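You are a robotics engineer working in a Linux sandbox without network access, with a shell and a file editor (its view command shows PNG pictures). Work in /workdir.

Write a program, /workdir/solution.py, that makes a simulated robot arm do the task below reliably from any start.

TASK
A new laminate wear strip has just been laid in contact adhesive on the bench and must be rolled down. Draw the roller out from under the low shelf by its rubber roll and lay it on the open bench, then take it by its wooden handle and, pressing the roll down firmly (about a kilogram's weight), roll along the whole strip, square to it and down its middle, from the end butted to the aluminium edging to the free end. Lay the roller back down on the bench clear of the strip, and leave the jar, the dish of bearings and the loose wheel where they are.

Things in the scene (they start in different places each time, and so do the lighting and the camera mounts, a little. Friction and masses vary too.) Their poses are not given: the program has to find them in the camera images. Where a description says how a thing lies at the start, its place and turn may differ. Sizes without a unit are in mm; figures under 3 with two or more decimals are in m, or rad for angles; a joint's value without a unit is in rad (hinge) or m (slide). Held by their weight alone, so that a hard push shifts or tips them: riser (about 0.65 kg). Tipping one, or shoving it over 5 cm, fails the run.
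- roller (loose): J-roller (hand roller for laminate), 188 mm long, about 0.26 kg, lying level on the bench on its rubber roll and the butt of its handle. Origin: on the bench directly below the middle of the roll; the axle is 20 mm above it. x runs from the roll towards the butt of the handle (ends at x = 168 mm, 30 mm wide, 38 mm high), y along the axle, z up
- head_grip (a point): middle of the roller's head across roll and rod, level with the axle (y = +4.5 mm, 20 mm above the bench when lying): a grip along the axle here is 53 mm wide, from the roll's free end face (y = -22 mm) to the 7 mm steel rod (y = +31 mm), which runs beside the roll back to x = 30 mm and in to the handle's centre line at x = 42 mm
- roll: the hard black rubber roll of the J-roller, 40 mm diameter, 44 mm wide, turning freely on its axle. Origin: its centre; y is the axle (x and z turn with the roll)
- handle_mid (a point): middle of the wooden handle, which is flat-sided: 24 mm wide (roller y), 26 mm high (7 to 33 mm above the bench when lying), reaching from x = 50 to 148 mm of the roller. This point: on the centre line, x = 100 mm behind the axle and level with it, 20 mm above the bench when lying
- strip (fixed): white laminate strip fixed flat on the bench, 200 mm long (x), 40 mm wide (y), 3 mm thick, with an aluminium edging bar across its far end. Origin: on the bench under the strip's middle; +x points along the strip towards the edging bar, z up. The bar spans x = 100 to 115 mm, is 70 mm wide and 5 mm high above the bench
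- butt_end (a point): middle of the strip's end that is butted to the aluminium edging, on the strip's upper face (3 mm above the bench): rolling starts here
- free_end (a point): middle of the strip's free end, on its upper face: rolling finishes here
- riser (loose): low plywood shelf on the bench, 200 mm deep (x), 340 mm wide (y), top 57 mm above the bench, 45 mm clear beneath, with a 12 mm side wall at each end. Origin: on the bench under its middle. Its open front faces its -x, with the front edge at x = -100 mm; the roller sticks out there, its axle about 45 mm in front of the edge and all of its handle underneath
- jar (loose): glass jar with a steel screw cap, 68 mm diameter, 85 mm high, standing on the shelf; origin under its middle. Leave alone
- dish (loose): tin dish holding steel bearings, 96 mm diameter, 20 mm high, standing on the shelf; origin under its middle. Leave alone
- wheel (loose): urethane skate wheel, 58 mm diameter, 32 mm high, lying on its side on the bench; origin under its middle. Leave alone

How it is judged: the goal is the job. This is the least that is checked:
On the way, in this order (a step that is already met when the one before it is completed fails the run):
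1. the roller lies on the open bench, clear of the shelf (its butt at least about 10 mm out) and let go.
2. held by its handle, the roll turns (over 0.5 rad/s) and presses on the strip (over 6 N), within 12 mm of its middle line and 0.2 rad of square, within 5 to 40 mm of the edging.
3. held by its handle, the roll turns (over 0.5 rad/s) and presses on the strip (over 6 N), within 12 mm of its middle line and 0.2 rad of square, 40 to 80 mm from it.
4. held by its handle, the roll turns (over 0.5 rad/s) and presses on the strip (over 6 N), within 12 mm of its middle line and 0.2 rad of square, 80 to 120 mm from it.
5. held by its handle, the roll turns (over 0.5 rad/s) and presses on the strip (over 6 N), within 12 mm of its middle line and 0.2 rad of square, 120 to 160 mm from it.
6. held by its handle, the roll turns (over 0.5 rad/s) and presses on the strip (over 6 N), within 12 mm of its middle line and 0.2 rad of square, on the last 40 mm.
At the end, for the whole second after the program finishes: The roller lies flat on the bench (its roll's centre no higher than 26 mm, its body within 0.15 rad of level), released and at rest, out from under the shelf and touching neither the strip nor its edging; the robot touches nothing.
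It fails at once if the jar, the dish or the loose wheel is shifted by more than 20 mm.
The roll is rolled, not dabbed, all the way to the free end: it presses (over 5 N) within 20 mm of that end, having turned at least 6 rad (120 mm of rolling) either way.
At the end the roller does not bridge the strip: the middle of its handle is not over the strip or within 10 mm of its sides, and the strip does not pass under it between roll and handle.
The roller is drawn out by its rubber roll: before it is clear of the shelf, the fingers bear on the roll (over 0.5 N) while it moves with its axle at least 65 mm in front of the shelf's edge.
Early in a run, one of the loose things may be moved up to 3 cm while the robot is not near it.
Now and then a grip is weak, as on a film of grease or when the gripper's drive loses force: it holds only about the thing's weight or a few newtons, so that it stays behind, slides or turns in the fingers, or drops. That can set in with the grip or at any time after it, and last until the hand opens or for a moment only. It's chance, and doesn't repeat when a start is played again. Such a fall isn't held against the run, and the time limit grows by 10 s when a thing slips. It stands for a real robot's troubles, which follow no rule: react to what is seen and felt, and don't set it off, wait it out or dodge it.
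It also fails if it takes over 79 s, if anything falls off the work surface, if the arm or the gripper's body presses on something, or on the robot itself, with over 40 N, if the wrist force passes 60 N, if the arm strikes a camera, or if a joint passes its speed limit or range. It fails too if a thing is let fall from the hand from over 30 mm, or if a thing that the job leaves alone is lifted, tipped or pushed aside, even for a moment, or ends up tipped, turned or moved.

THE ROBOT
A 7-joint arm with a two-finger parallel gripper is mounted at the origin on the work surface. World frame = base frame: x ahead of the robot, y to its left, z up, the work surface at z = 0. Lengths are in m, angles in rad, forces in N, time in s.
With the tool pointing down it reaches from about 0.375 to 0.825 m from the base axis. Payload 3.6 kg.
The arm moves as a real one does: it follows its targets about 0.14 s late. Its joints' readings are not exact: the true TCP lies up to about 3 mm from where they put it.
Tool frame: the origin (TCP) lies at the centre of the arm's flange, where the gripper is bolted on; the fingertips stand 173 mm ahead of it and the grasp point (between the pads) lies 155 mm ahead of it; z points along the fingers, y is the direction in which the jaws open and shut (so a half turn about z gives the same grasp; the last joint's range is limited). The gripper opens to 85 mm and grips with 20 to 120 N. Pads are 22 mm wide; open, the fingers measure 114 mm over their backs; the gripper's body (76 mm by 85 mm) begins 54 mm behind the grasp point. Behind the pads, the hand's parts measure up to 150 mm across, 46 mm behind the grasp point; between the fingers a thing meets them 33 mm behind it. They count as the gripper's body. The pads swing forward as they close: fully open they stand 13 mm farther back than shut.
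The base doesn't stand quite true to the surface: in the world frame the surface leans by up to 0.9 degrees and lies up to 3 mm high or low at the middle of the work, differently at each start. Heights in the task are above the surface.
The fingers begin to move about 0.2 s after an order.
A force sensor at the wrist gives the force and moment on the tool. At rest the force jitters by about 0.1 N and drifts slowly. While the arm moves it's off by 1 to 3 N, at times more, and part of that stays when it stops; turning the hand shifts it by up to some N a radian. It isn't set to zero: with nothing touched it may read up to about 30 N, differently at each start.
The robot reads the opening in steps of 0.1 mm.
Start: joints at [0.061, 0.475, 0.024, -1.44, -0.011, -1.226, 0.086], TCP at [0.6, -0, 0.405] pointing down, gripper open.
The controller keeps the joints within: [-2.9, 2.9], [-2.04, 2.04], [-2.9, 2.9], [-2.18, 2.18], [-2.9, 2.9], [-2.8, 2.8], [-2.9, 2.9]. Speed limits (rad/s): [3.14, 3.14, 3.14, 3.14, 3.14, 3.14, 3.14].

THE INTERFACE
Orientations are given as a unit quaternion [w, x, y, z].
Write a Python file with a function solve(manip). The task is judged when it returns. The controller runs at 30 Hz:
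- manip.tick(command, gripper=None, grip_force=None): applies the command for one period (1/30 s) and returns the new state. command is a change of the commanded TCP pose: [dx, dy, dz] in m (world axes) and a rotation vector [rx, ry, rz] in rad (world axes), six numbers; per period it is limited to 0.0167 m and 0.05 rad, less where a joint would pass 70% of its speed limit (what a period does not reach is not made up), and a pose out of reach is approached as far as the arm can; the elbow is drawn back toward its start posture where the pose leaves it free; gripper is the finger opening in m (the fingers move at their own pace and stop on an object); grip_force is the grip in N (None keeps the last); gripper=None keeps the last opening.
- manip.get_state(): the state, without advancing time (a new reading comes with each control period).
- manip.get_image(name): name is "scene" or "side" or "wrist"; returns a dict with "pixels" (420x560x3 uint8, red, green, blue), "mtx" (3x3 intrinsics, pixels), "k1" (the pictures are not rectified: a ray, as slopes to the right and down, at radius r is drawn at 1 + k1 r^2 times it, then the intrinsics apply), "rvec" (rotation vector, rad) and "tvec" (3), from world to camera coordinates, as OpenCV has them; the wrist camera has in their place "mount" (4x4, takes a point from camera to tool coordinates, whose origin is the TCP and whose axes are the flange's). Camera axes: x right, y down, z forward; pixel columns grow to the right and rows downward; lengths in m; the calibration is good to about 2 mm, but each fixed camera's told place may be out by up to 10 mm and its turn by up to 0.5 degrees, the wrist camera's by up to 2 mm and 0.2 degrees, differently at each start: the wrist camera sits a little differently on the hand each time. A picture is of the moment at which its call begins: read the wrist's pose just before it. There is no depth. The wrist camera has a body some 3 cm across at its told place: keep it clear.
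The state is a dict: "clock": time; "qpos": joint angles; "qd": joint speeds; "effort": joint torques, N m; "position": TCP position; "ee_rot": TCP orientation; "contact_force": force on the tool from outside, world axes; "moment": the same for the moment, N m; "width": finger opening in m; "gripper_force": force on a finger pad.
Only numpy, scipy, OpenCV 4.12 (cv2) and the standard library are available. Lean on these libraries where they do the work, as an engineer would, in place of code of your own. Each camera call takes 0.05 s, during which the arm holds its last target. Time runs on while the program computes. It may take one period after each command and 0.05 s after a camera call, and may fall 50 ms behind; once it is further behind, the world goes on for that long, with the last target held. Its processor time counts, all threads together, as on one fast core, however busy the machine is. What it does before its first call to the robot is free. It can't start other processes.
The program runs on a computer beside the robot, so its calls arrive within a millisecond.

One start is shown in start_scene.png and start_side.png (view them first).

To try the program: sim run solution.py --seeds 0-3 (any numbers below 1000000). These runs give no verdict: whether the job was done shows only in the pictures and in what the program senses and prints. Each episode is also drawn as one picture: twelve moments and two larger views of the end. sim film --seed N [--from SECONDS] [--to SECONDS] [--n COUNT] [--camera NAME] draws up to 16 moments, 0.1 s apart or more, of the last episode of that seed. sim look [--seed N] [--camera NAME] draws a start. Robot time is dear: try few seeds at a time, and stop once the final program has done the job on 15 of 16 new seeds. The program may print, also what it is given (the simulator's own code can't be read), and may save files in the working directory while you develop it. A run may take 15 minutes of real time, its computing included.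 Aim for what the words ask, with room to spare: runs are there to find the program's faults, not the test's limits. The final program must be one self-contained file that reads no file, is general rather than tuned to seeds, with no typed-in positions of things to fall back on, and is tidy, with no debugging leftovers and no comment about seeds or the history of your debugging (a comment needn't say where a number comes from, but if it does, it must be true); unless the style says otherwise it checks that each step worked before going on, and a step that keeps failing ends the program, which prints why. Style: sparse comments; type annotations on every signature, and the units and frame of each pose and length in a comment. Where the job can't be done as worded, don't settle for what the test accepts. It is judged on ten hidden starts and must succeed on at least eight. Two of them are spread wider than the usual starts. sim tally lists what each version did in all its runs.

View /workdir/start_scene.png

View /workdir/start_side.png

```bash
cd /workdir; ls -la; sim --help; sim run --help; sim film --help; sim look --help; nproc; python3 -V
```

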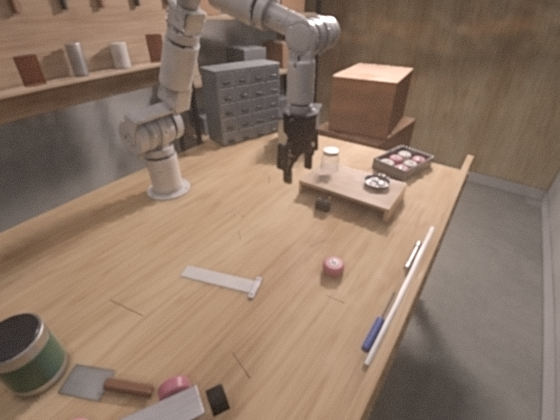

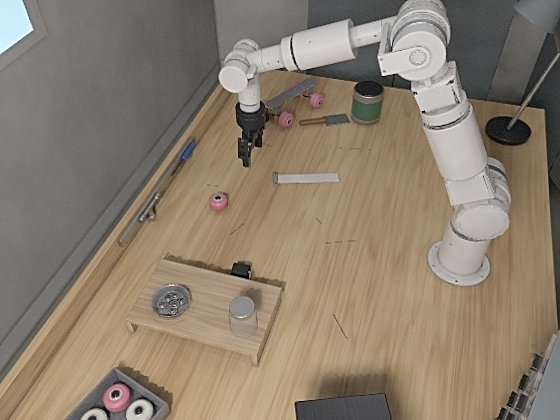

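```text
total 672
drwxr-xr-x  3 agent agent   4096 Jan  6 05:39 .
drwxr-xr-x 23 root  root    4096 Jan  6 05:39 ..
drwxr-xr-x  2 agent agent   4096 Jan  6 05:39 pics
-rw-r--r--  1 agent agent 325895 Jan  1  1970 start_scene.png
-rw-r--r--  1 agent agent 345819 Jan  1  1970 start_side.png
usage: sim [-h] {run,look,film,tally} ...

positional arguments:
  {run,look,film,tally}

options:
  -h, --help            show this help message and exit
usage: sim run [-h] [--seeds SEEDS] [--film] program

positional arguments:
  program

options:
  -h, --help     show this help message and exit
  --seeds SEEDS
  --film
usage: sim film [-h] [--seed SEED] [--from START] [--to STOP] [--n N]
                [--camera CAMERA]

options:
  -h, --help       show this help message and exit
  --seed SEED
  --from START
  --to STOP
  --n N
  --camera CAMERA
usage: sim look [-h] [--seed SEED] [--camera CAMERA]

options:
  -h, --help       show this help message and exit
  --seed SEED
  --camera CAMERA
4
Python 3.13.15
```

```bash
cd /workdir; for s in 1 2 3 4 5 6; do sim look --seed $s; done; sim look --seed 1 --camera wrist; ls pics; sim tally
```

```text
picture: /workdir/pics/look_1.png
picture: /workdir/pics/look_2.png
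picture: /workdir/pics/look_3.png
picture: /workdir/pics/look_4.png
picture: /workdir/pics/look_5.png
picture: /workdir/pics/look_6.png
picture: /workdir/pics/look_7.png
look_1.png
look_2.png
look_3.png
look_4.png
look_5.png
look_6.png
look_7.png
no runs yet
```

```bash
cd /workdir; python3 -c "
import cv2,numpy as np
ims=[cv2.imread(f'pics/look_{i}.png') for i in range(1,8)]
print([i.shape for i in ims])
cv2.imwrite('m.png',np.vstack([np.hstack(ims[0:3]),np.hstack(ims[3:6])]))
"
```

View /workdir/m.png

View /workdir/pics/look_7.png

```text
[(420, 560, 3), (420, 560, 3), (420, 560, 3), (420, 560, 3), (420, 560, 3), (420, 560, 3), (420, 560, 3)]
```

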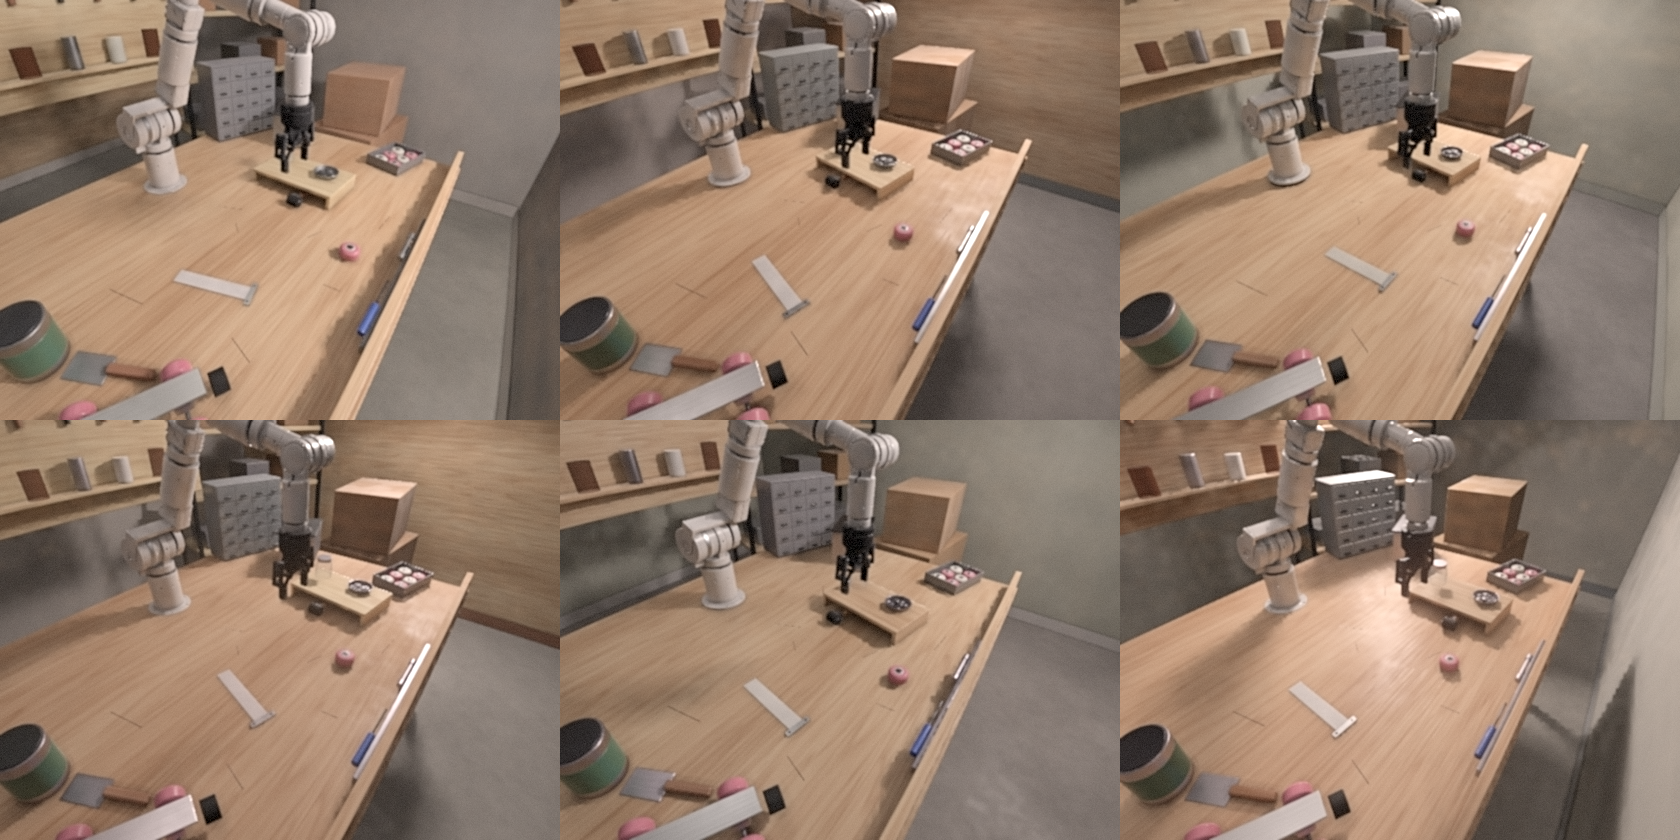

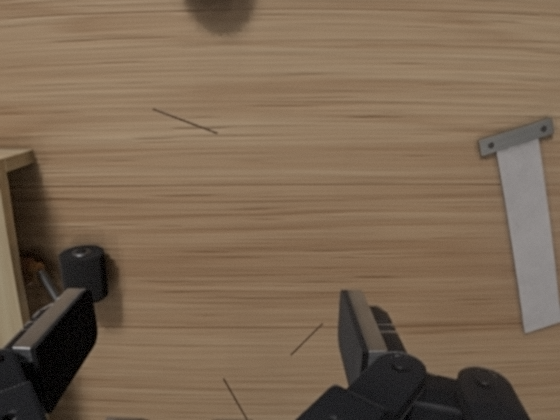

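```bash
cd /workdir; mkdir -p d; cat > cap.py <<'E'
import numpy as np, pickle, time, os, glob
from scipy.spatial.transform import Rotation as Rot
def solve(m):
    np.set_printoptions(precision=4,suppress=True)
    s=m.get_state(); print(s)
    rec=[]
    def snap(n):
        s=m.get_state(); im=m.get_image(n); rec.append((n,s,im)); return im
    for n in('scene','side','wrist'):
        im=snap(n); print(n,{k:v for k,v in im.items() if k!='pixels'})
    p=np.array(s['position'])
    for tgt in ([0.55,0.2,0.42],[0.55,-0.22,0.42]):
        d=np.array(tgt)-p; N=45
        u=np.diff((1-np.cos(np.linspace(0,np.pi,N+1)))/2)
        for k in u: m.tick([*(d*k),0,0,0])
        for k in range(12): s=m.tick([0]*6)
        p=np.array(tgt); print(s['position'],s['ee_rot'],s['contact_force'],s['qpos'])
        snap('wrist'); snap('scene'); snap('side')
    pickle.dump(rec,open(f'/workdir/d/cap_{time.time_ns()}.pkl','wb'))
E
sim run cap.py --seeds 0-2; ls d
```

```text
seed 0: ran (5.55 s)
  peaks (forces smoothed over 0.04 s; joint_speed as a share of its limit): {'wrist_N': 1.32, 'joint_speed': 0.27}
  printed:
    {'clock': 0.0, 'qpos': array([ 0.0643,  0.4756,  0.0264, -1.4404, -0.0082, -1.2242,  0.0862]), 'qd': array([ 0.0056, -0.0009, -0.001 ,  0.0002,  0.0012,  0.0019,  0.0001]), 'effort': array([ -0.5441, -48.343 ,  -2.476 ,  18.9923,  -1.2292,   0.1351,
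             0.0217]), 'position': array([0.6003, 0.0039, 0.4043]), 'ee_rot': array([-0.0022,  1.    ,  0.0024,  0.0006]), 'contact_force': array([  6.0871,  11.7998, -19.7712]), 'moment': array([ 0.214 , -0.1539, -0.0271]), 'gripper_force': 0.0, 'width': 0.085455}
    scene {'mtx': array([[299.9305,   0.    , 277.0879],
           [  0.    , 299.9305, 212.2304],
           [  0.    ,   0.    ,   1.    ]]), 'k1': -0.05108994190909699, 'rvec': array([ 2.134 ,  0.691 , -0.3345]), 'tvec': array([-0.4371, -0.1281,  1.198 ])}
    side {'mtx': array([[525.6311,   0.    , 278.525 ],
           [  0.    , 525.6311, 214.0044],
           [  0.    ,   0.    ,   1.    ]]), 'k1': 0.058671331852196515, 'rvec': array([ 0.4747, -2.7611,  1.1467]), 'tvec': array([0.5076, 0.1665, 1.4607])}
    wrist {'mtx': array([[423.6486,   0.    , 271.7061],
           [  0.    , 423.6486, 211.7272],
           [  0.    ,   0.    ,   1.    ]]), 'k1': -0.0842823463731216, 'mount': array([[-0.0002, -0.9541, -0.2993,  0.0768],
           [ 1.    , -0.    , -0.0004,  0.0183],
           [ 0.0004, -0.2993,  0.9541,  0.0305],
           [ 0.    ,  0.    ,  0.    ,  1.    ]])}
    [0.5494 0.1958 0.4218] [0.0002 1.     0.0001 0.0014] [  6.3213  11.9057 -20.2063] [ 0.3828  0.425   0.0561 -1.4723 -0.026  -1.2426  0.4425]
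    [ 0.5502 -0.2224  0.4204] [-0.0003  1.      0.0017  0.0002] [  5.981   11.6942 -19.8499] [-0.2731  0.4659 -0.0519 -1.4196  0.0252 -1.2566 -0.3303]
seed 1: ran (5.55 s)
  peaks (forces smoothed over 0.04 s; joint_speed as a share of its limit): {'wrist_N': 1.31, 'joint_speed': 0.27}
  printed:
    {'clock': 0.0, 'qpos': array([ 0.0598,  0.4756,  0.0264, -1.4438, -0.0082, -1.2285,  0.0854]), 'qd': array([-0.0009, -0.0006,  0.0013,  0.0004,  0.0007,  0.0017,  0.0005]), 'effort': array([ -0.0858, -47.6985,  -2.3425,  13.8103,  -1.1905,   0.1199,
             0.0215]), 'position': array([0.5988, 0.0011, 0.403 ]), 'ee_rot': array([-0.0019,  1.    ,  0.0005, -0.0032]), 'contact_force': array([  1.785 , -11.1775,  -5.0963]), 'moment': array([-0.0316,  0.067 , -0.168 ]), 'gripper_force': 0.0, 'width': 0.085455}
    scene {'mtx': array([[299.9305,   0.    , 277.0879],
           [  0.    , 299.9305, 212.2304],
           [  0.    ,   0.    ,   1.    ]]), 'k1': -0.05108994190909699, 'rvec': array([ 2.0982,  0.6599, -0.3472]), 'tvec': array([-0.4472, -0.1168,  1.1892])}
    side {'mtx': array([[525.6311,   0.    , 278.525 ],
           [  0.    , 525.6311, 214.0044],
           [  0.    ,   0.    ,   1.    ]]), 'k1': 0.058671331852196515, 'rvec': array([ 0.4176, -2.7669,  1.1502]), 'tvec': array([0.5141, 0.1444, 1.4852])}
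    wrist {'mtx': array([[423.6486,   0.    , 271.7061],
           [  0.    , 423.6486, 211.7272],
           [  0.    ,   0.    ,   1.    ]]), 'k1': -0.0842823463731216, 'mount': array([[-0.0002, -0.9541, -0.2993,  0.0768],
           [ 1.    , -0.    , -0.0004,  0.0183],
           [ 0.0004, -0.2993,  0.9541,  0.0305],
           [ 0.    ,  0.    ,  0.    ,  1.    ]])}
    [0.551  0.1986 0.4229] [0.0002 1.     0.     0.0012] [  1.8318 -10.8473  -4.8318] [ 0.385   0.4289  0.058  -1.4633 -0.027  -1.2481  0.4467]
    [ 0.5512 -0.2209  0.4217] [-0.0003  1.      0.0005  0.0003] [  1.5205 -10.8676  -5.3821] [-0.2711  0.4655 -0.0505 -1.4166  0.0246 -1.2597 -0.3244]
seed 2: ran (5.55 s)
  peaks (forces smoothed over 0.04 s; joint_speed as a share of its limit): {'wrist_N': 1.38, 'joint_speed': 0.27}
  printed:
    {'clock': 0.0, 'qpos': array([ 0.0644,  0.4755,  0.0264, -1.4438, -0.0114, -1.224 ,  0.0861]), 'qd': array([-0.0039,  0.0001,  0.0017, -0.001 , -0.0123,  0.0009, -0.0004]), 'effort': array([ -0.4652, -48.3669,  -2.3642,  13.6468,  -1.6985,   0.0987,
            -0.0037]), 'position': array([0.5995, 0.0035, 0.4032]), 'ee_rot': array([-0.0006,  1.    ,  0.0031, -0.0009]), 'contact_force': array([ -0.4542,  -4.3182, -16.948 ]), 'moment': array([ 0.294 , -0.0266, -0.0019]), 'gripper_force': 0.0, 'width': 0.085455}
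    scene {'mtx': array([[299.9305,   0.    , 277.0879],
           [  0.    , 299.9305, 212.2304],
           [  0.    ,   0.    ,   1.    ]]), 'k1': -0.05108994190909699, 'rvec': array([ 2.1366,  0.6929, -0.356 ]), 'tvec': array([-0.4366, -0.1439,  1.1944])}
    side {'mtx': array([[525.6311,   0.    , 278.525 ],
           [  0.    , 525.6311, 214.0044],
           [  0.    ,   0.    ,   1.    ]]), 'k1': 0.058671331852196515, 'rvec': array([ 0.4608, -2.7488,  1.1321]), 'tvec': array([0.532 , 0.1672, 1.4915])}
    wrist {'mtx': array([[423.6486,   0.    , 271.7061],
           [  0.    , 423.6486, 211.7272],
           [  0.    ,   0.    ,   1.    ]]), 'k1': -0.0842823463731216, 'mount': array([[-0.0002, -0.9541, -0.2993,  0.0768],
           [ 1.    , -0.    , -0.0004,  0.0183],
           [ 0.0004, -0.2993,  0.9541,  0.0305],
           [ 0.    ,  0.    ,  0.    ,  1.    ]])}
    [0.5502 0.1961 0.423 ] [0.0002 1.     0.0001 0.0015] [ -0.1334  -4.4961 -16.9896] [ 0.3824  0.4258  0.0569 -1.468  -0.0265 -1.2461  0.4428]
    [ 0.5513 -0.2213  0.4215] [-0.0003  1.      0.0024  0.0001] [ -0.2203  -4.7887 -16.9212] [-0.2713  0.4662 -0.051  -1.4161  0.0248 -1.2599 -0.3289]
seed 0 drawn, picture: /workdir/pics/film_3_0.png
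seed 1 drawn, picture: /workdir/pics/film_3_1.png
seed 2 drawn, picture: /workdir/pics/film_3_2.png
3 run
cap_1799214017871050702.pkl
cap_1799214017878065827.pkl
cap_1799214018209439304.pkl
```

```bash
cd /workdir; python3 -c "
import cv2,numpy as np,pickle,glob
rows=[]
for f in sorted(glob.glob('d/cap*')):
    r=pickle.load(open(f,'rb'))
    rows.append(np.hstack([r[i][2]['pixels'][...,::-1] for i in (1,3,6)]))
cv2.imwrite('m.png',np.vstack(rows))
"
```

View /workdir/m.png

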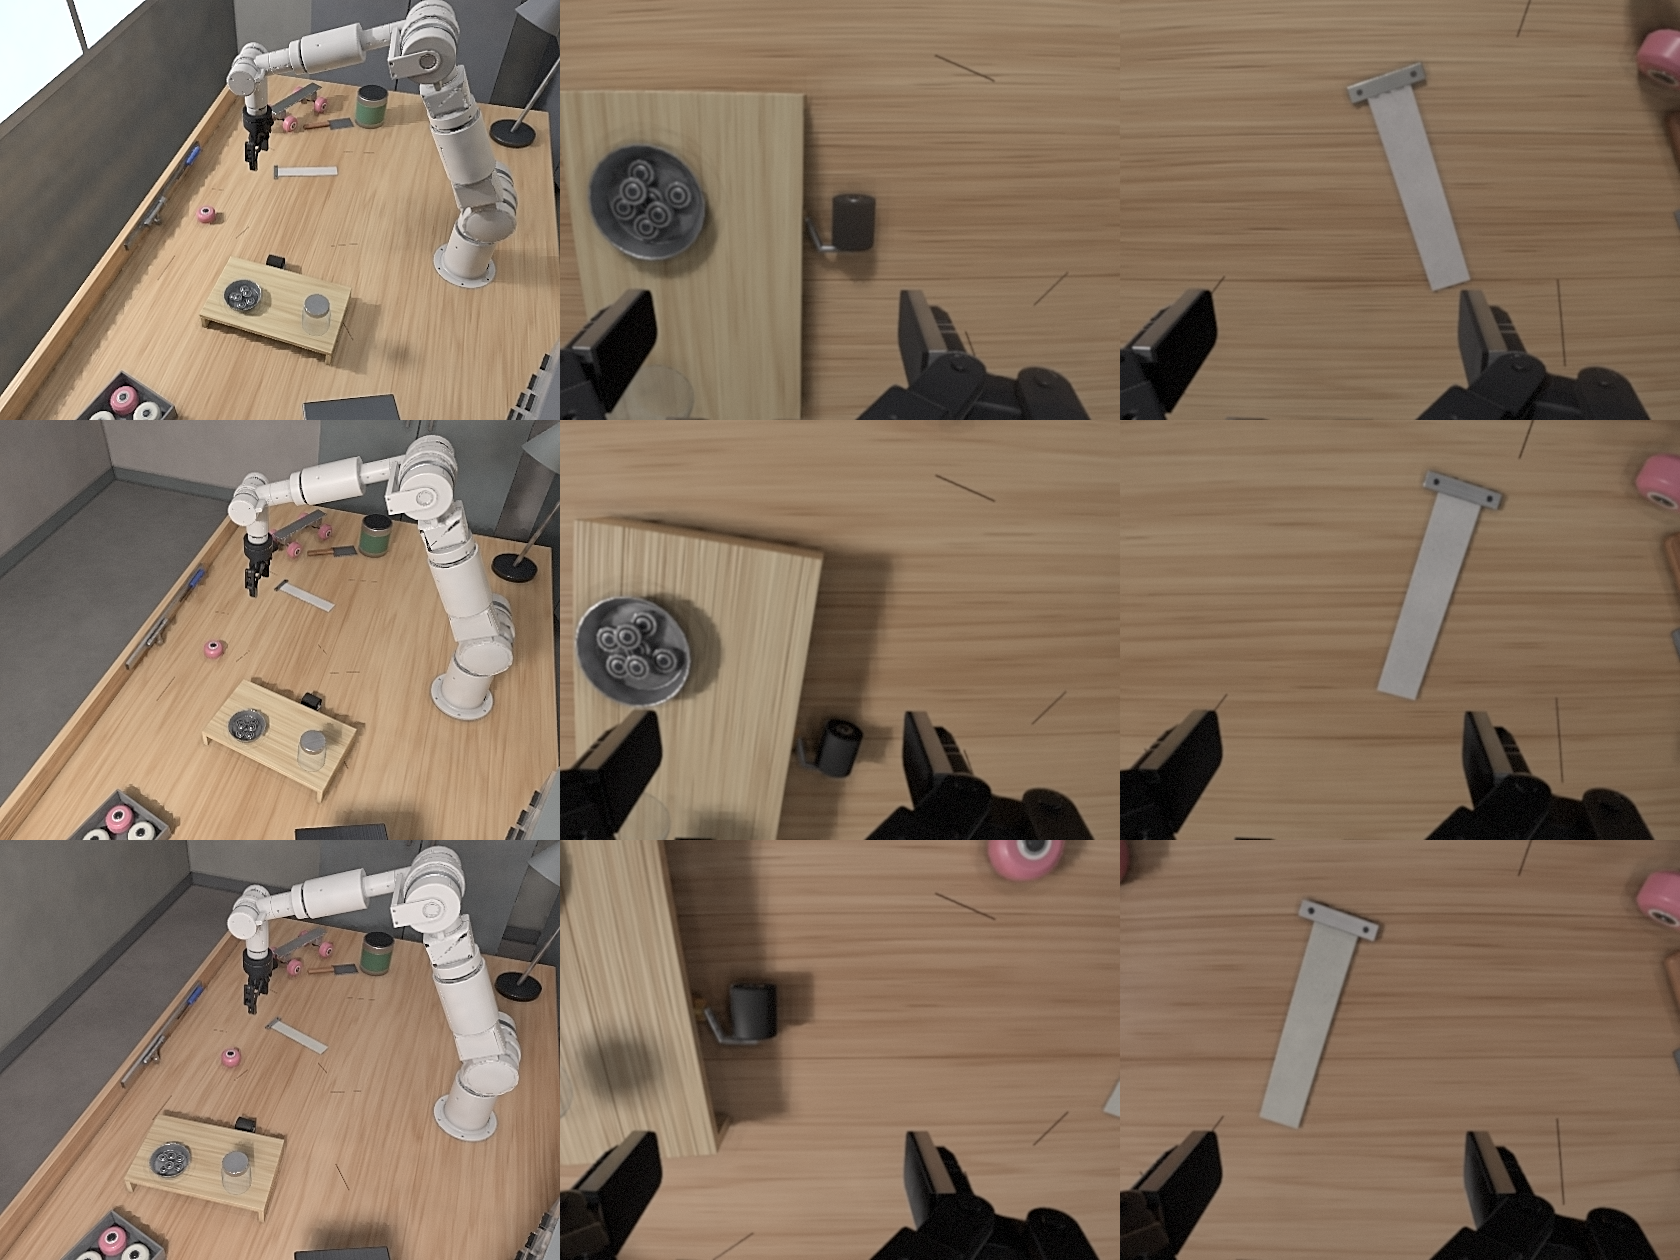

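```bash
cd /workdir; cat > cap0.py <<'E'
import numpy as np, pickle, time
def solve(m):
    rec=[]
    for n in('scene','side','wrist'):
        s=m.get_state(); rec.append((n,s,m.get_image(n)))
    pickle.dump(rec,open(f'/workdir/d/st_{time.time_ns()}.pkl','wb'))
E
time sim run cap0.py --seeds 3-18 | tail -3
cat > rect.py <<'E'
import cv2,numpy as np,pickle,glob
from scipy.spatial.transform import Rotation as Rot
def rect(s,im,z=0.01):
    xs=np.arange(1.0,0.2,-0.003); ys=np.arange(0.6,-0.6,-0.003)
    P=np.stack(np.broadcast_arrays(xs[:,None],ys[None],z),-1).reshape(-1,3)
    if 'mount' in im:
        T=np.eye(4);T[:3,:3]=Rot.from_quat(s['ee_rot'],scalar_first=True).as_matrix();T[:3,3]=s['position'];T=np.linalg.inv(T@im['mount']);R,t=T[:3,:3],T[:3,3]
    else: R,t=Rot.from_rotvec(im['rvec']).as_matrix(),im['tvec']
    c=P@R.T+t; u=c[:,:2]/c[:,2:]; r2=np.minimum((u**2).sum(1,keepdims=True),2); u=u*(1+im['k1']*r2)
    u=(u*im['mtx'][0,0]+im['mtx'][:2,2]).reshape(len(xs),len(ys),2).astype('f4')
    return cv2.remap(im['pixels'],u,None,cv2.INTER_LINEAR)[...,::-1]
fs=sorted(glob.glob('d/st*'))
for k,nm in((0,'m.png'),(1,'m2.png')):
    o=[rect(*pickle.load(open(f,'rb'))[k][1:]) for f in fs]
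    cv2.imwrite(nm,np.vstack([np.hstack(o[i:i+4]) for i in range(0,16,4)]))
E
python3 rect.py
```

View /workdir/m.png

View /workdir/m2.png

```text
seed 18: ran (1.45 s)
  peaks (forces smoothed over 0.04 s; joint_speed as a share of its limit): {'wrist_N': 0.18, 'joint_speed': 0.0}
16 run

real	0m14.072s
user	0m0.028s
sys	0m0.008s
```

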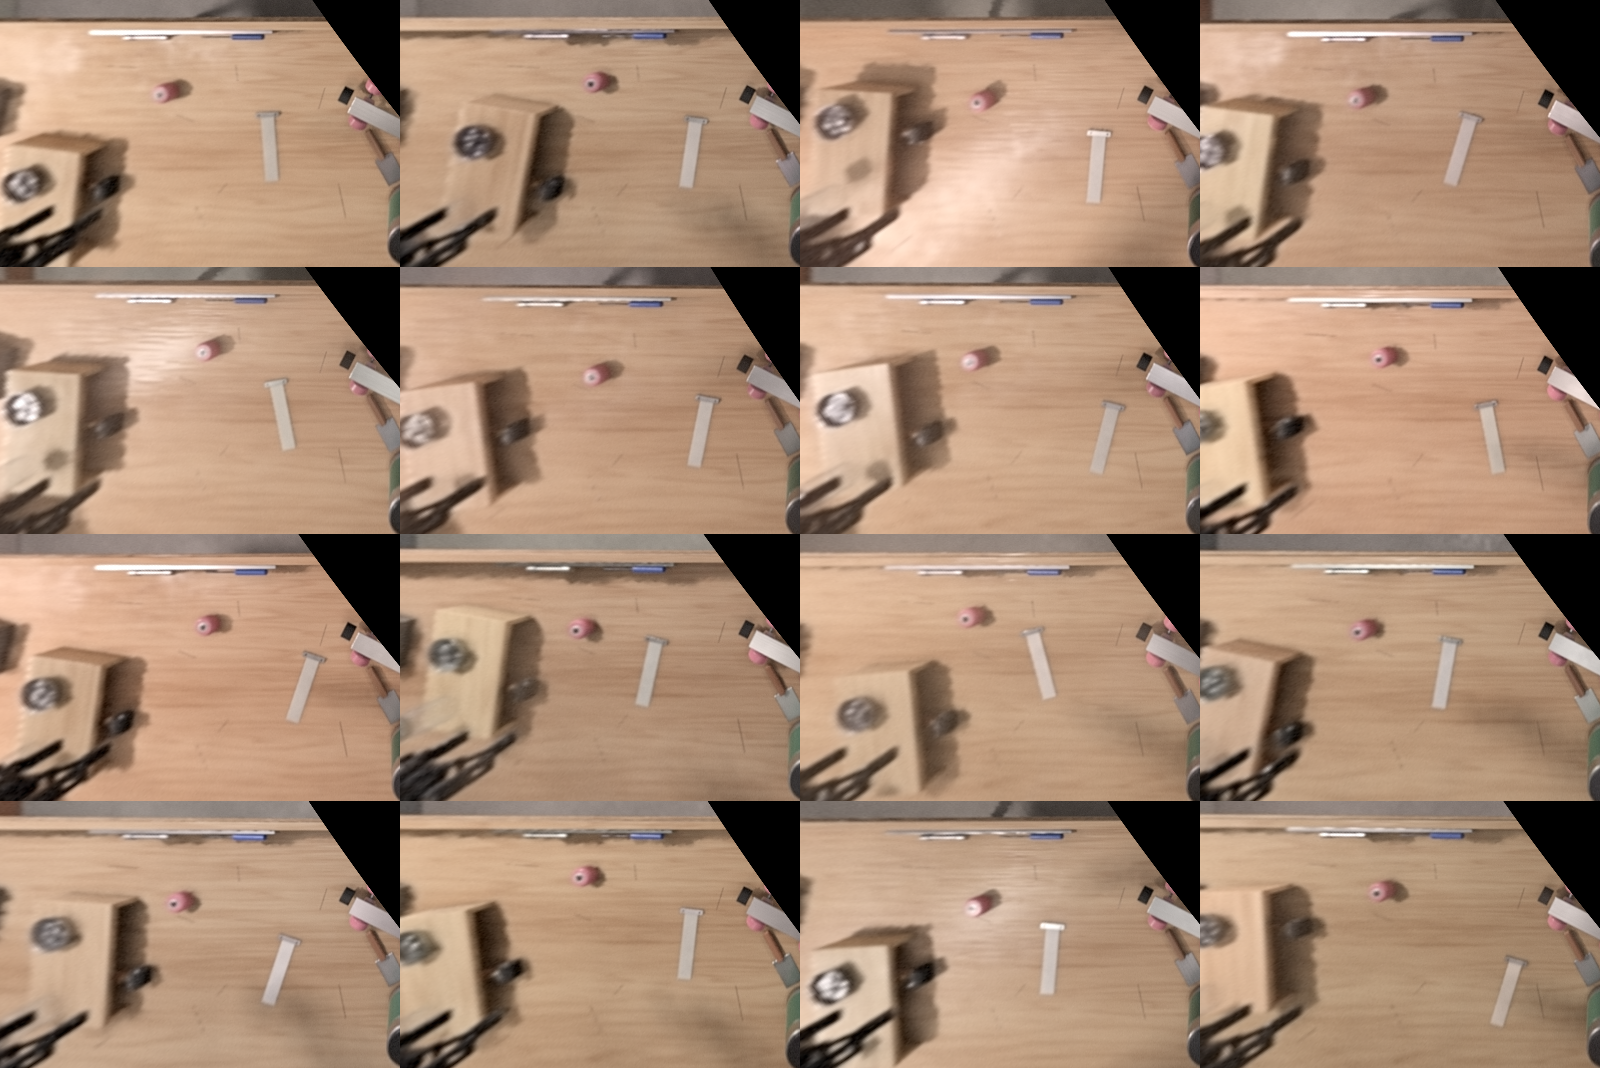

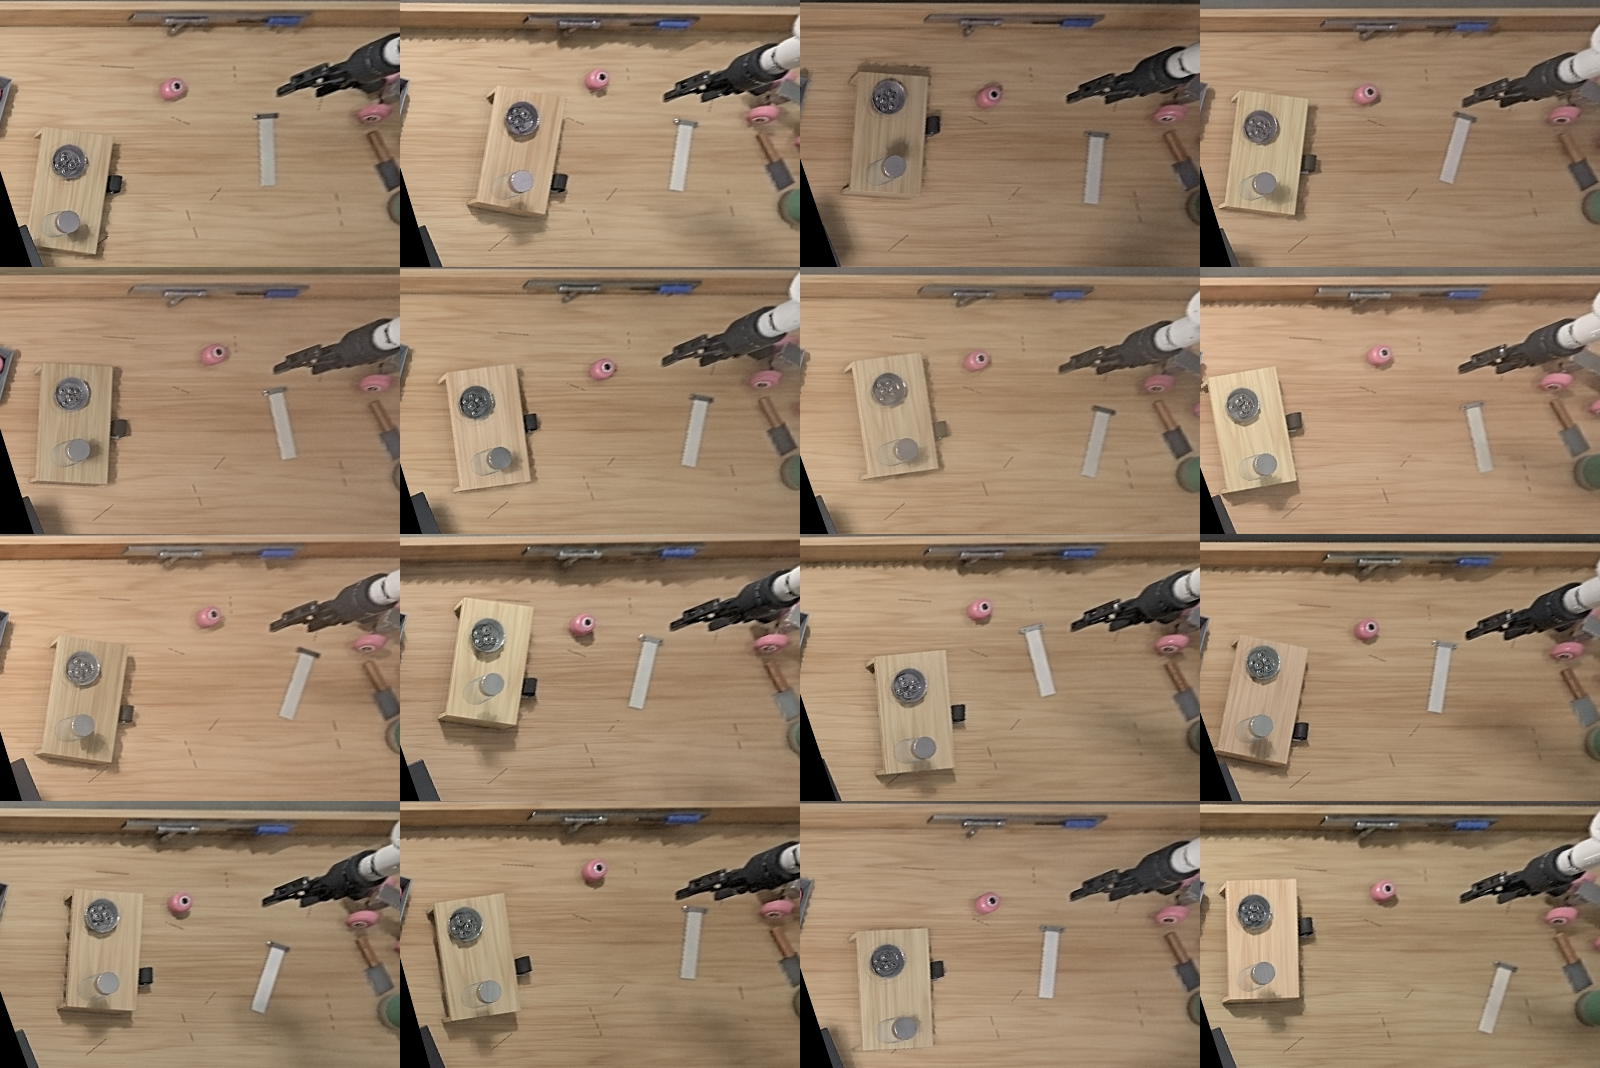

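```bash
cd /workdir; python3 -c "
import cv2,numpy as np,pickle,glob
rows=[]
for f,(cx,cy) in zip(sorted(glob.glob('d/cap*')),[(285,225),(275,325),(185,175)]):
    r=pickle.load(open(f,'rb'))
    im=r[3][2]['pixels'][cy-60:cy+60,cx-70:cx+70]
    L=np.log(im.astype('f4')+8)
    a=np.clip((L[...,0]-L[...,2])*350+30,0,255); b=np.clip((L.mean(2)-2.5)*90,0,255)
    g=lambda x:np.repeat(x.astype('u1')[...,None],3,2)
    rows.append(cv2.resize(np.hstack([im[...,::-1],g(a),g(b)]),None,fx=3.5,fy=3.5,interpolation=0))
    print(im[60,30:110:3].tolist())
cv2.imwrite('m.png',np.vstack(rows))
"
```

View /workdir/m.png

```text
[[45, 36, 25], [45, 40, 35], [61, 56, 51], [63, 53, 45], [72, 58, 45], [78, 62, 46], [96, 78, 60], [101, 82, 63], [97, 80, 63], [68, 58, 49], [43, 38, 34], [43, 39, 36], [48, 44, 41], [45, 41, 37], [43, 39, 35], [46, 41, 38], [44, 39, 36], [45, 40, 37], [46, 41, 37], [50, 46, 42], [45, 39, 36], [48, 42, 38], [50, 43, 38], [71, 58, 47], [98, 79, 61], [108, 86, 66], [116, 92, 70]]
[[49, 38, 26], [54, 49, 45], [56, 52, 49], [37, 30, 23], [38, 29, 19], [45, 35, 25], [33, 24, 16], [27, 21, 14], [15, 11, 8], [10, 8, 7], [37, 36, 36], [47, 45, 45], [53, 51, 51], [50, 48, 48], [46, 45, 44], [41, 40, 39], [42, 42, 41], [35, 34, 33], [40, 39, 38], [35, 34, 33], [25, 23, 22], [24, 18, 14], [77, 65, 52], [83, 68, 52], [82, 66, 49], [84, 67, 51], [89, 72, 55]]
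[[65, 56, 48], [88, 85, 83], [63, 59, 57], [36, 29, 24], [48, 37, 29], [36, 24, 15], [49, 36, 27], [45, 34, 26], [24, 17, 11], [43, 40, 38], [57, 55, 54], [65, 64, 63], [72, 70, 69], [64, 62, 61], [61, 60, 59], [52, 50, 49], [46, 45, 44], [43, 42, 41], [38, 37, 36], [34, 33, 32], [33, 32, 31], [17, 15, 14], [19, 17, 16], [12, 9, 7], [52, 43, 35], [65, 51, 40], [72, 56, 43]]
```

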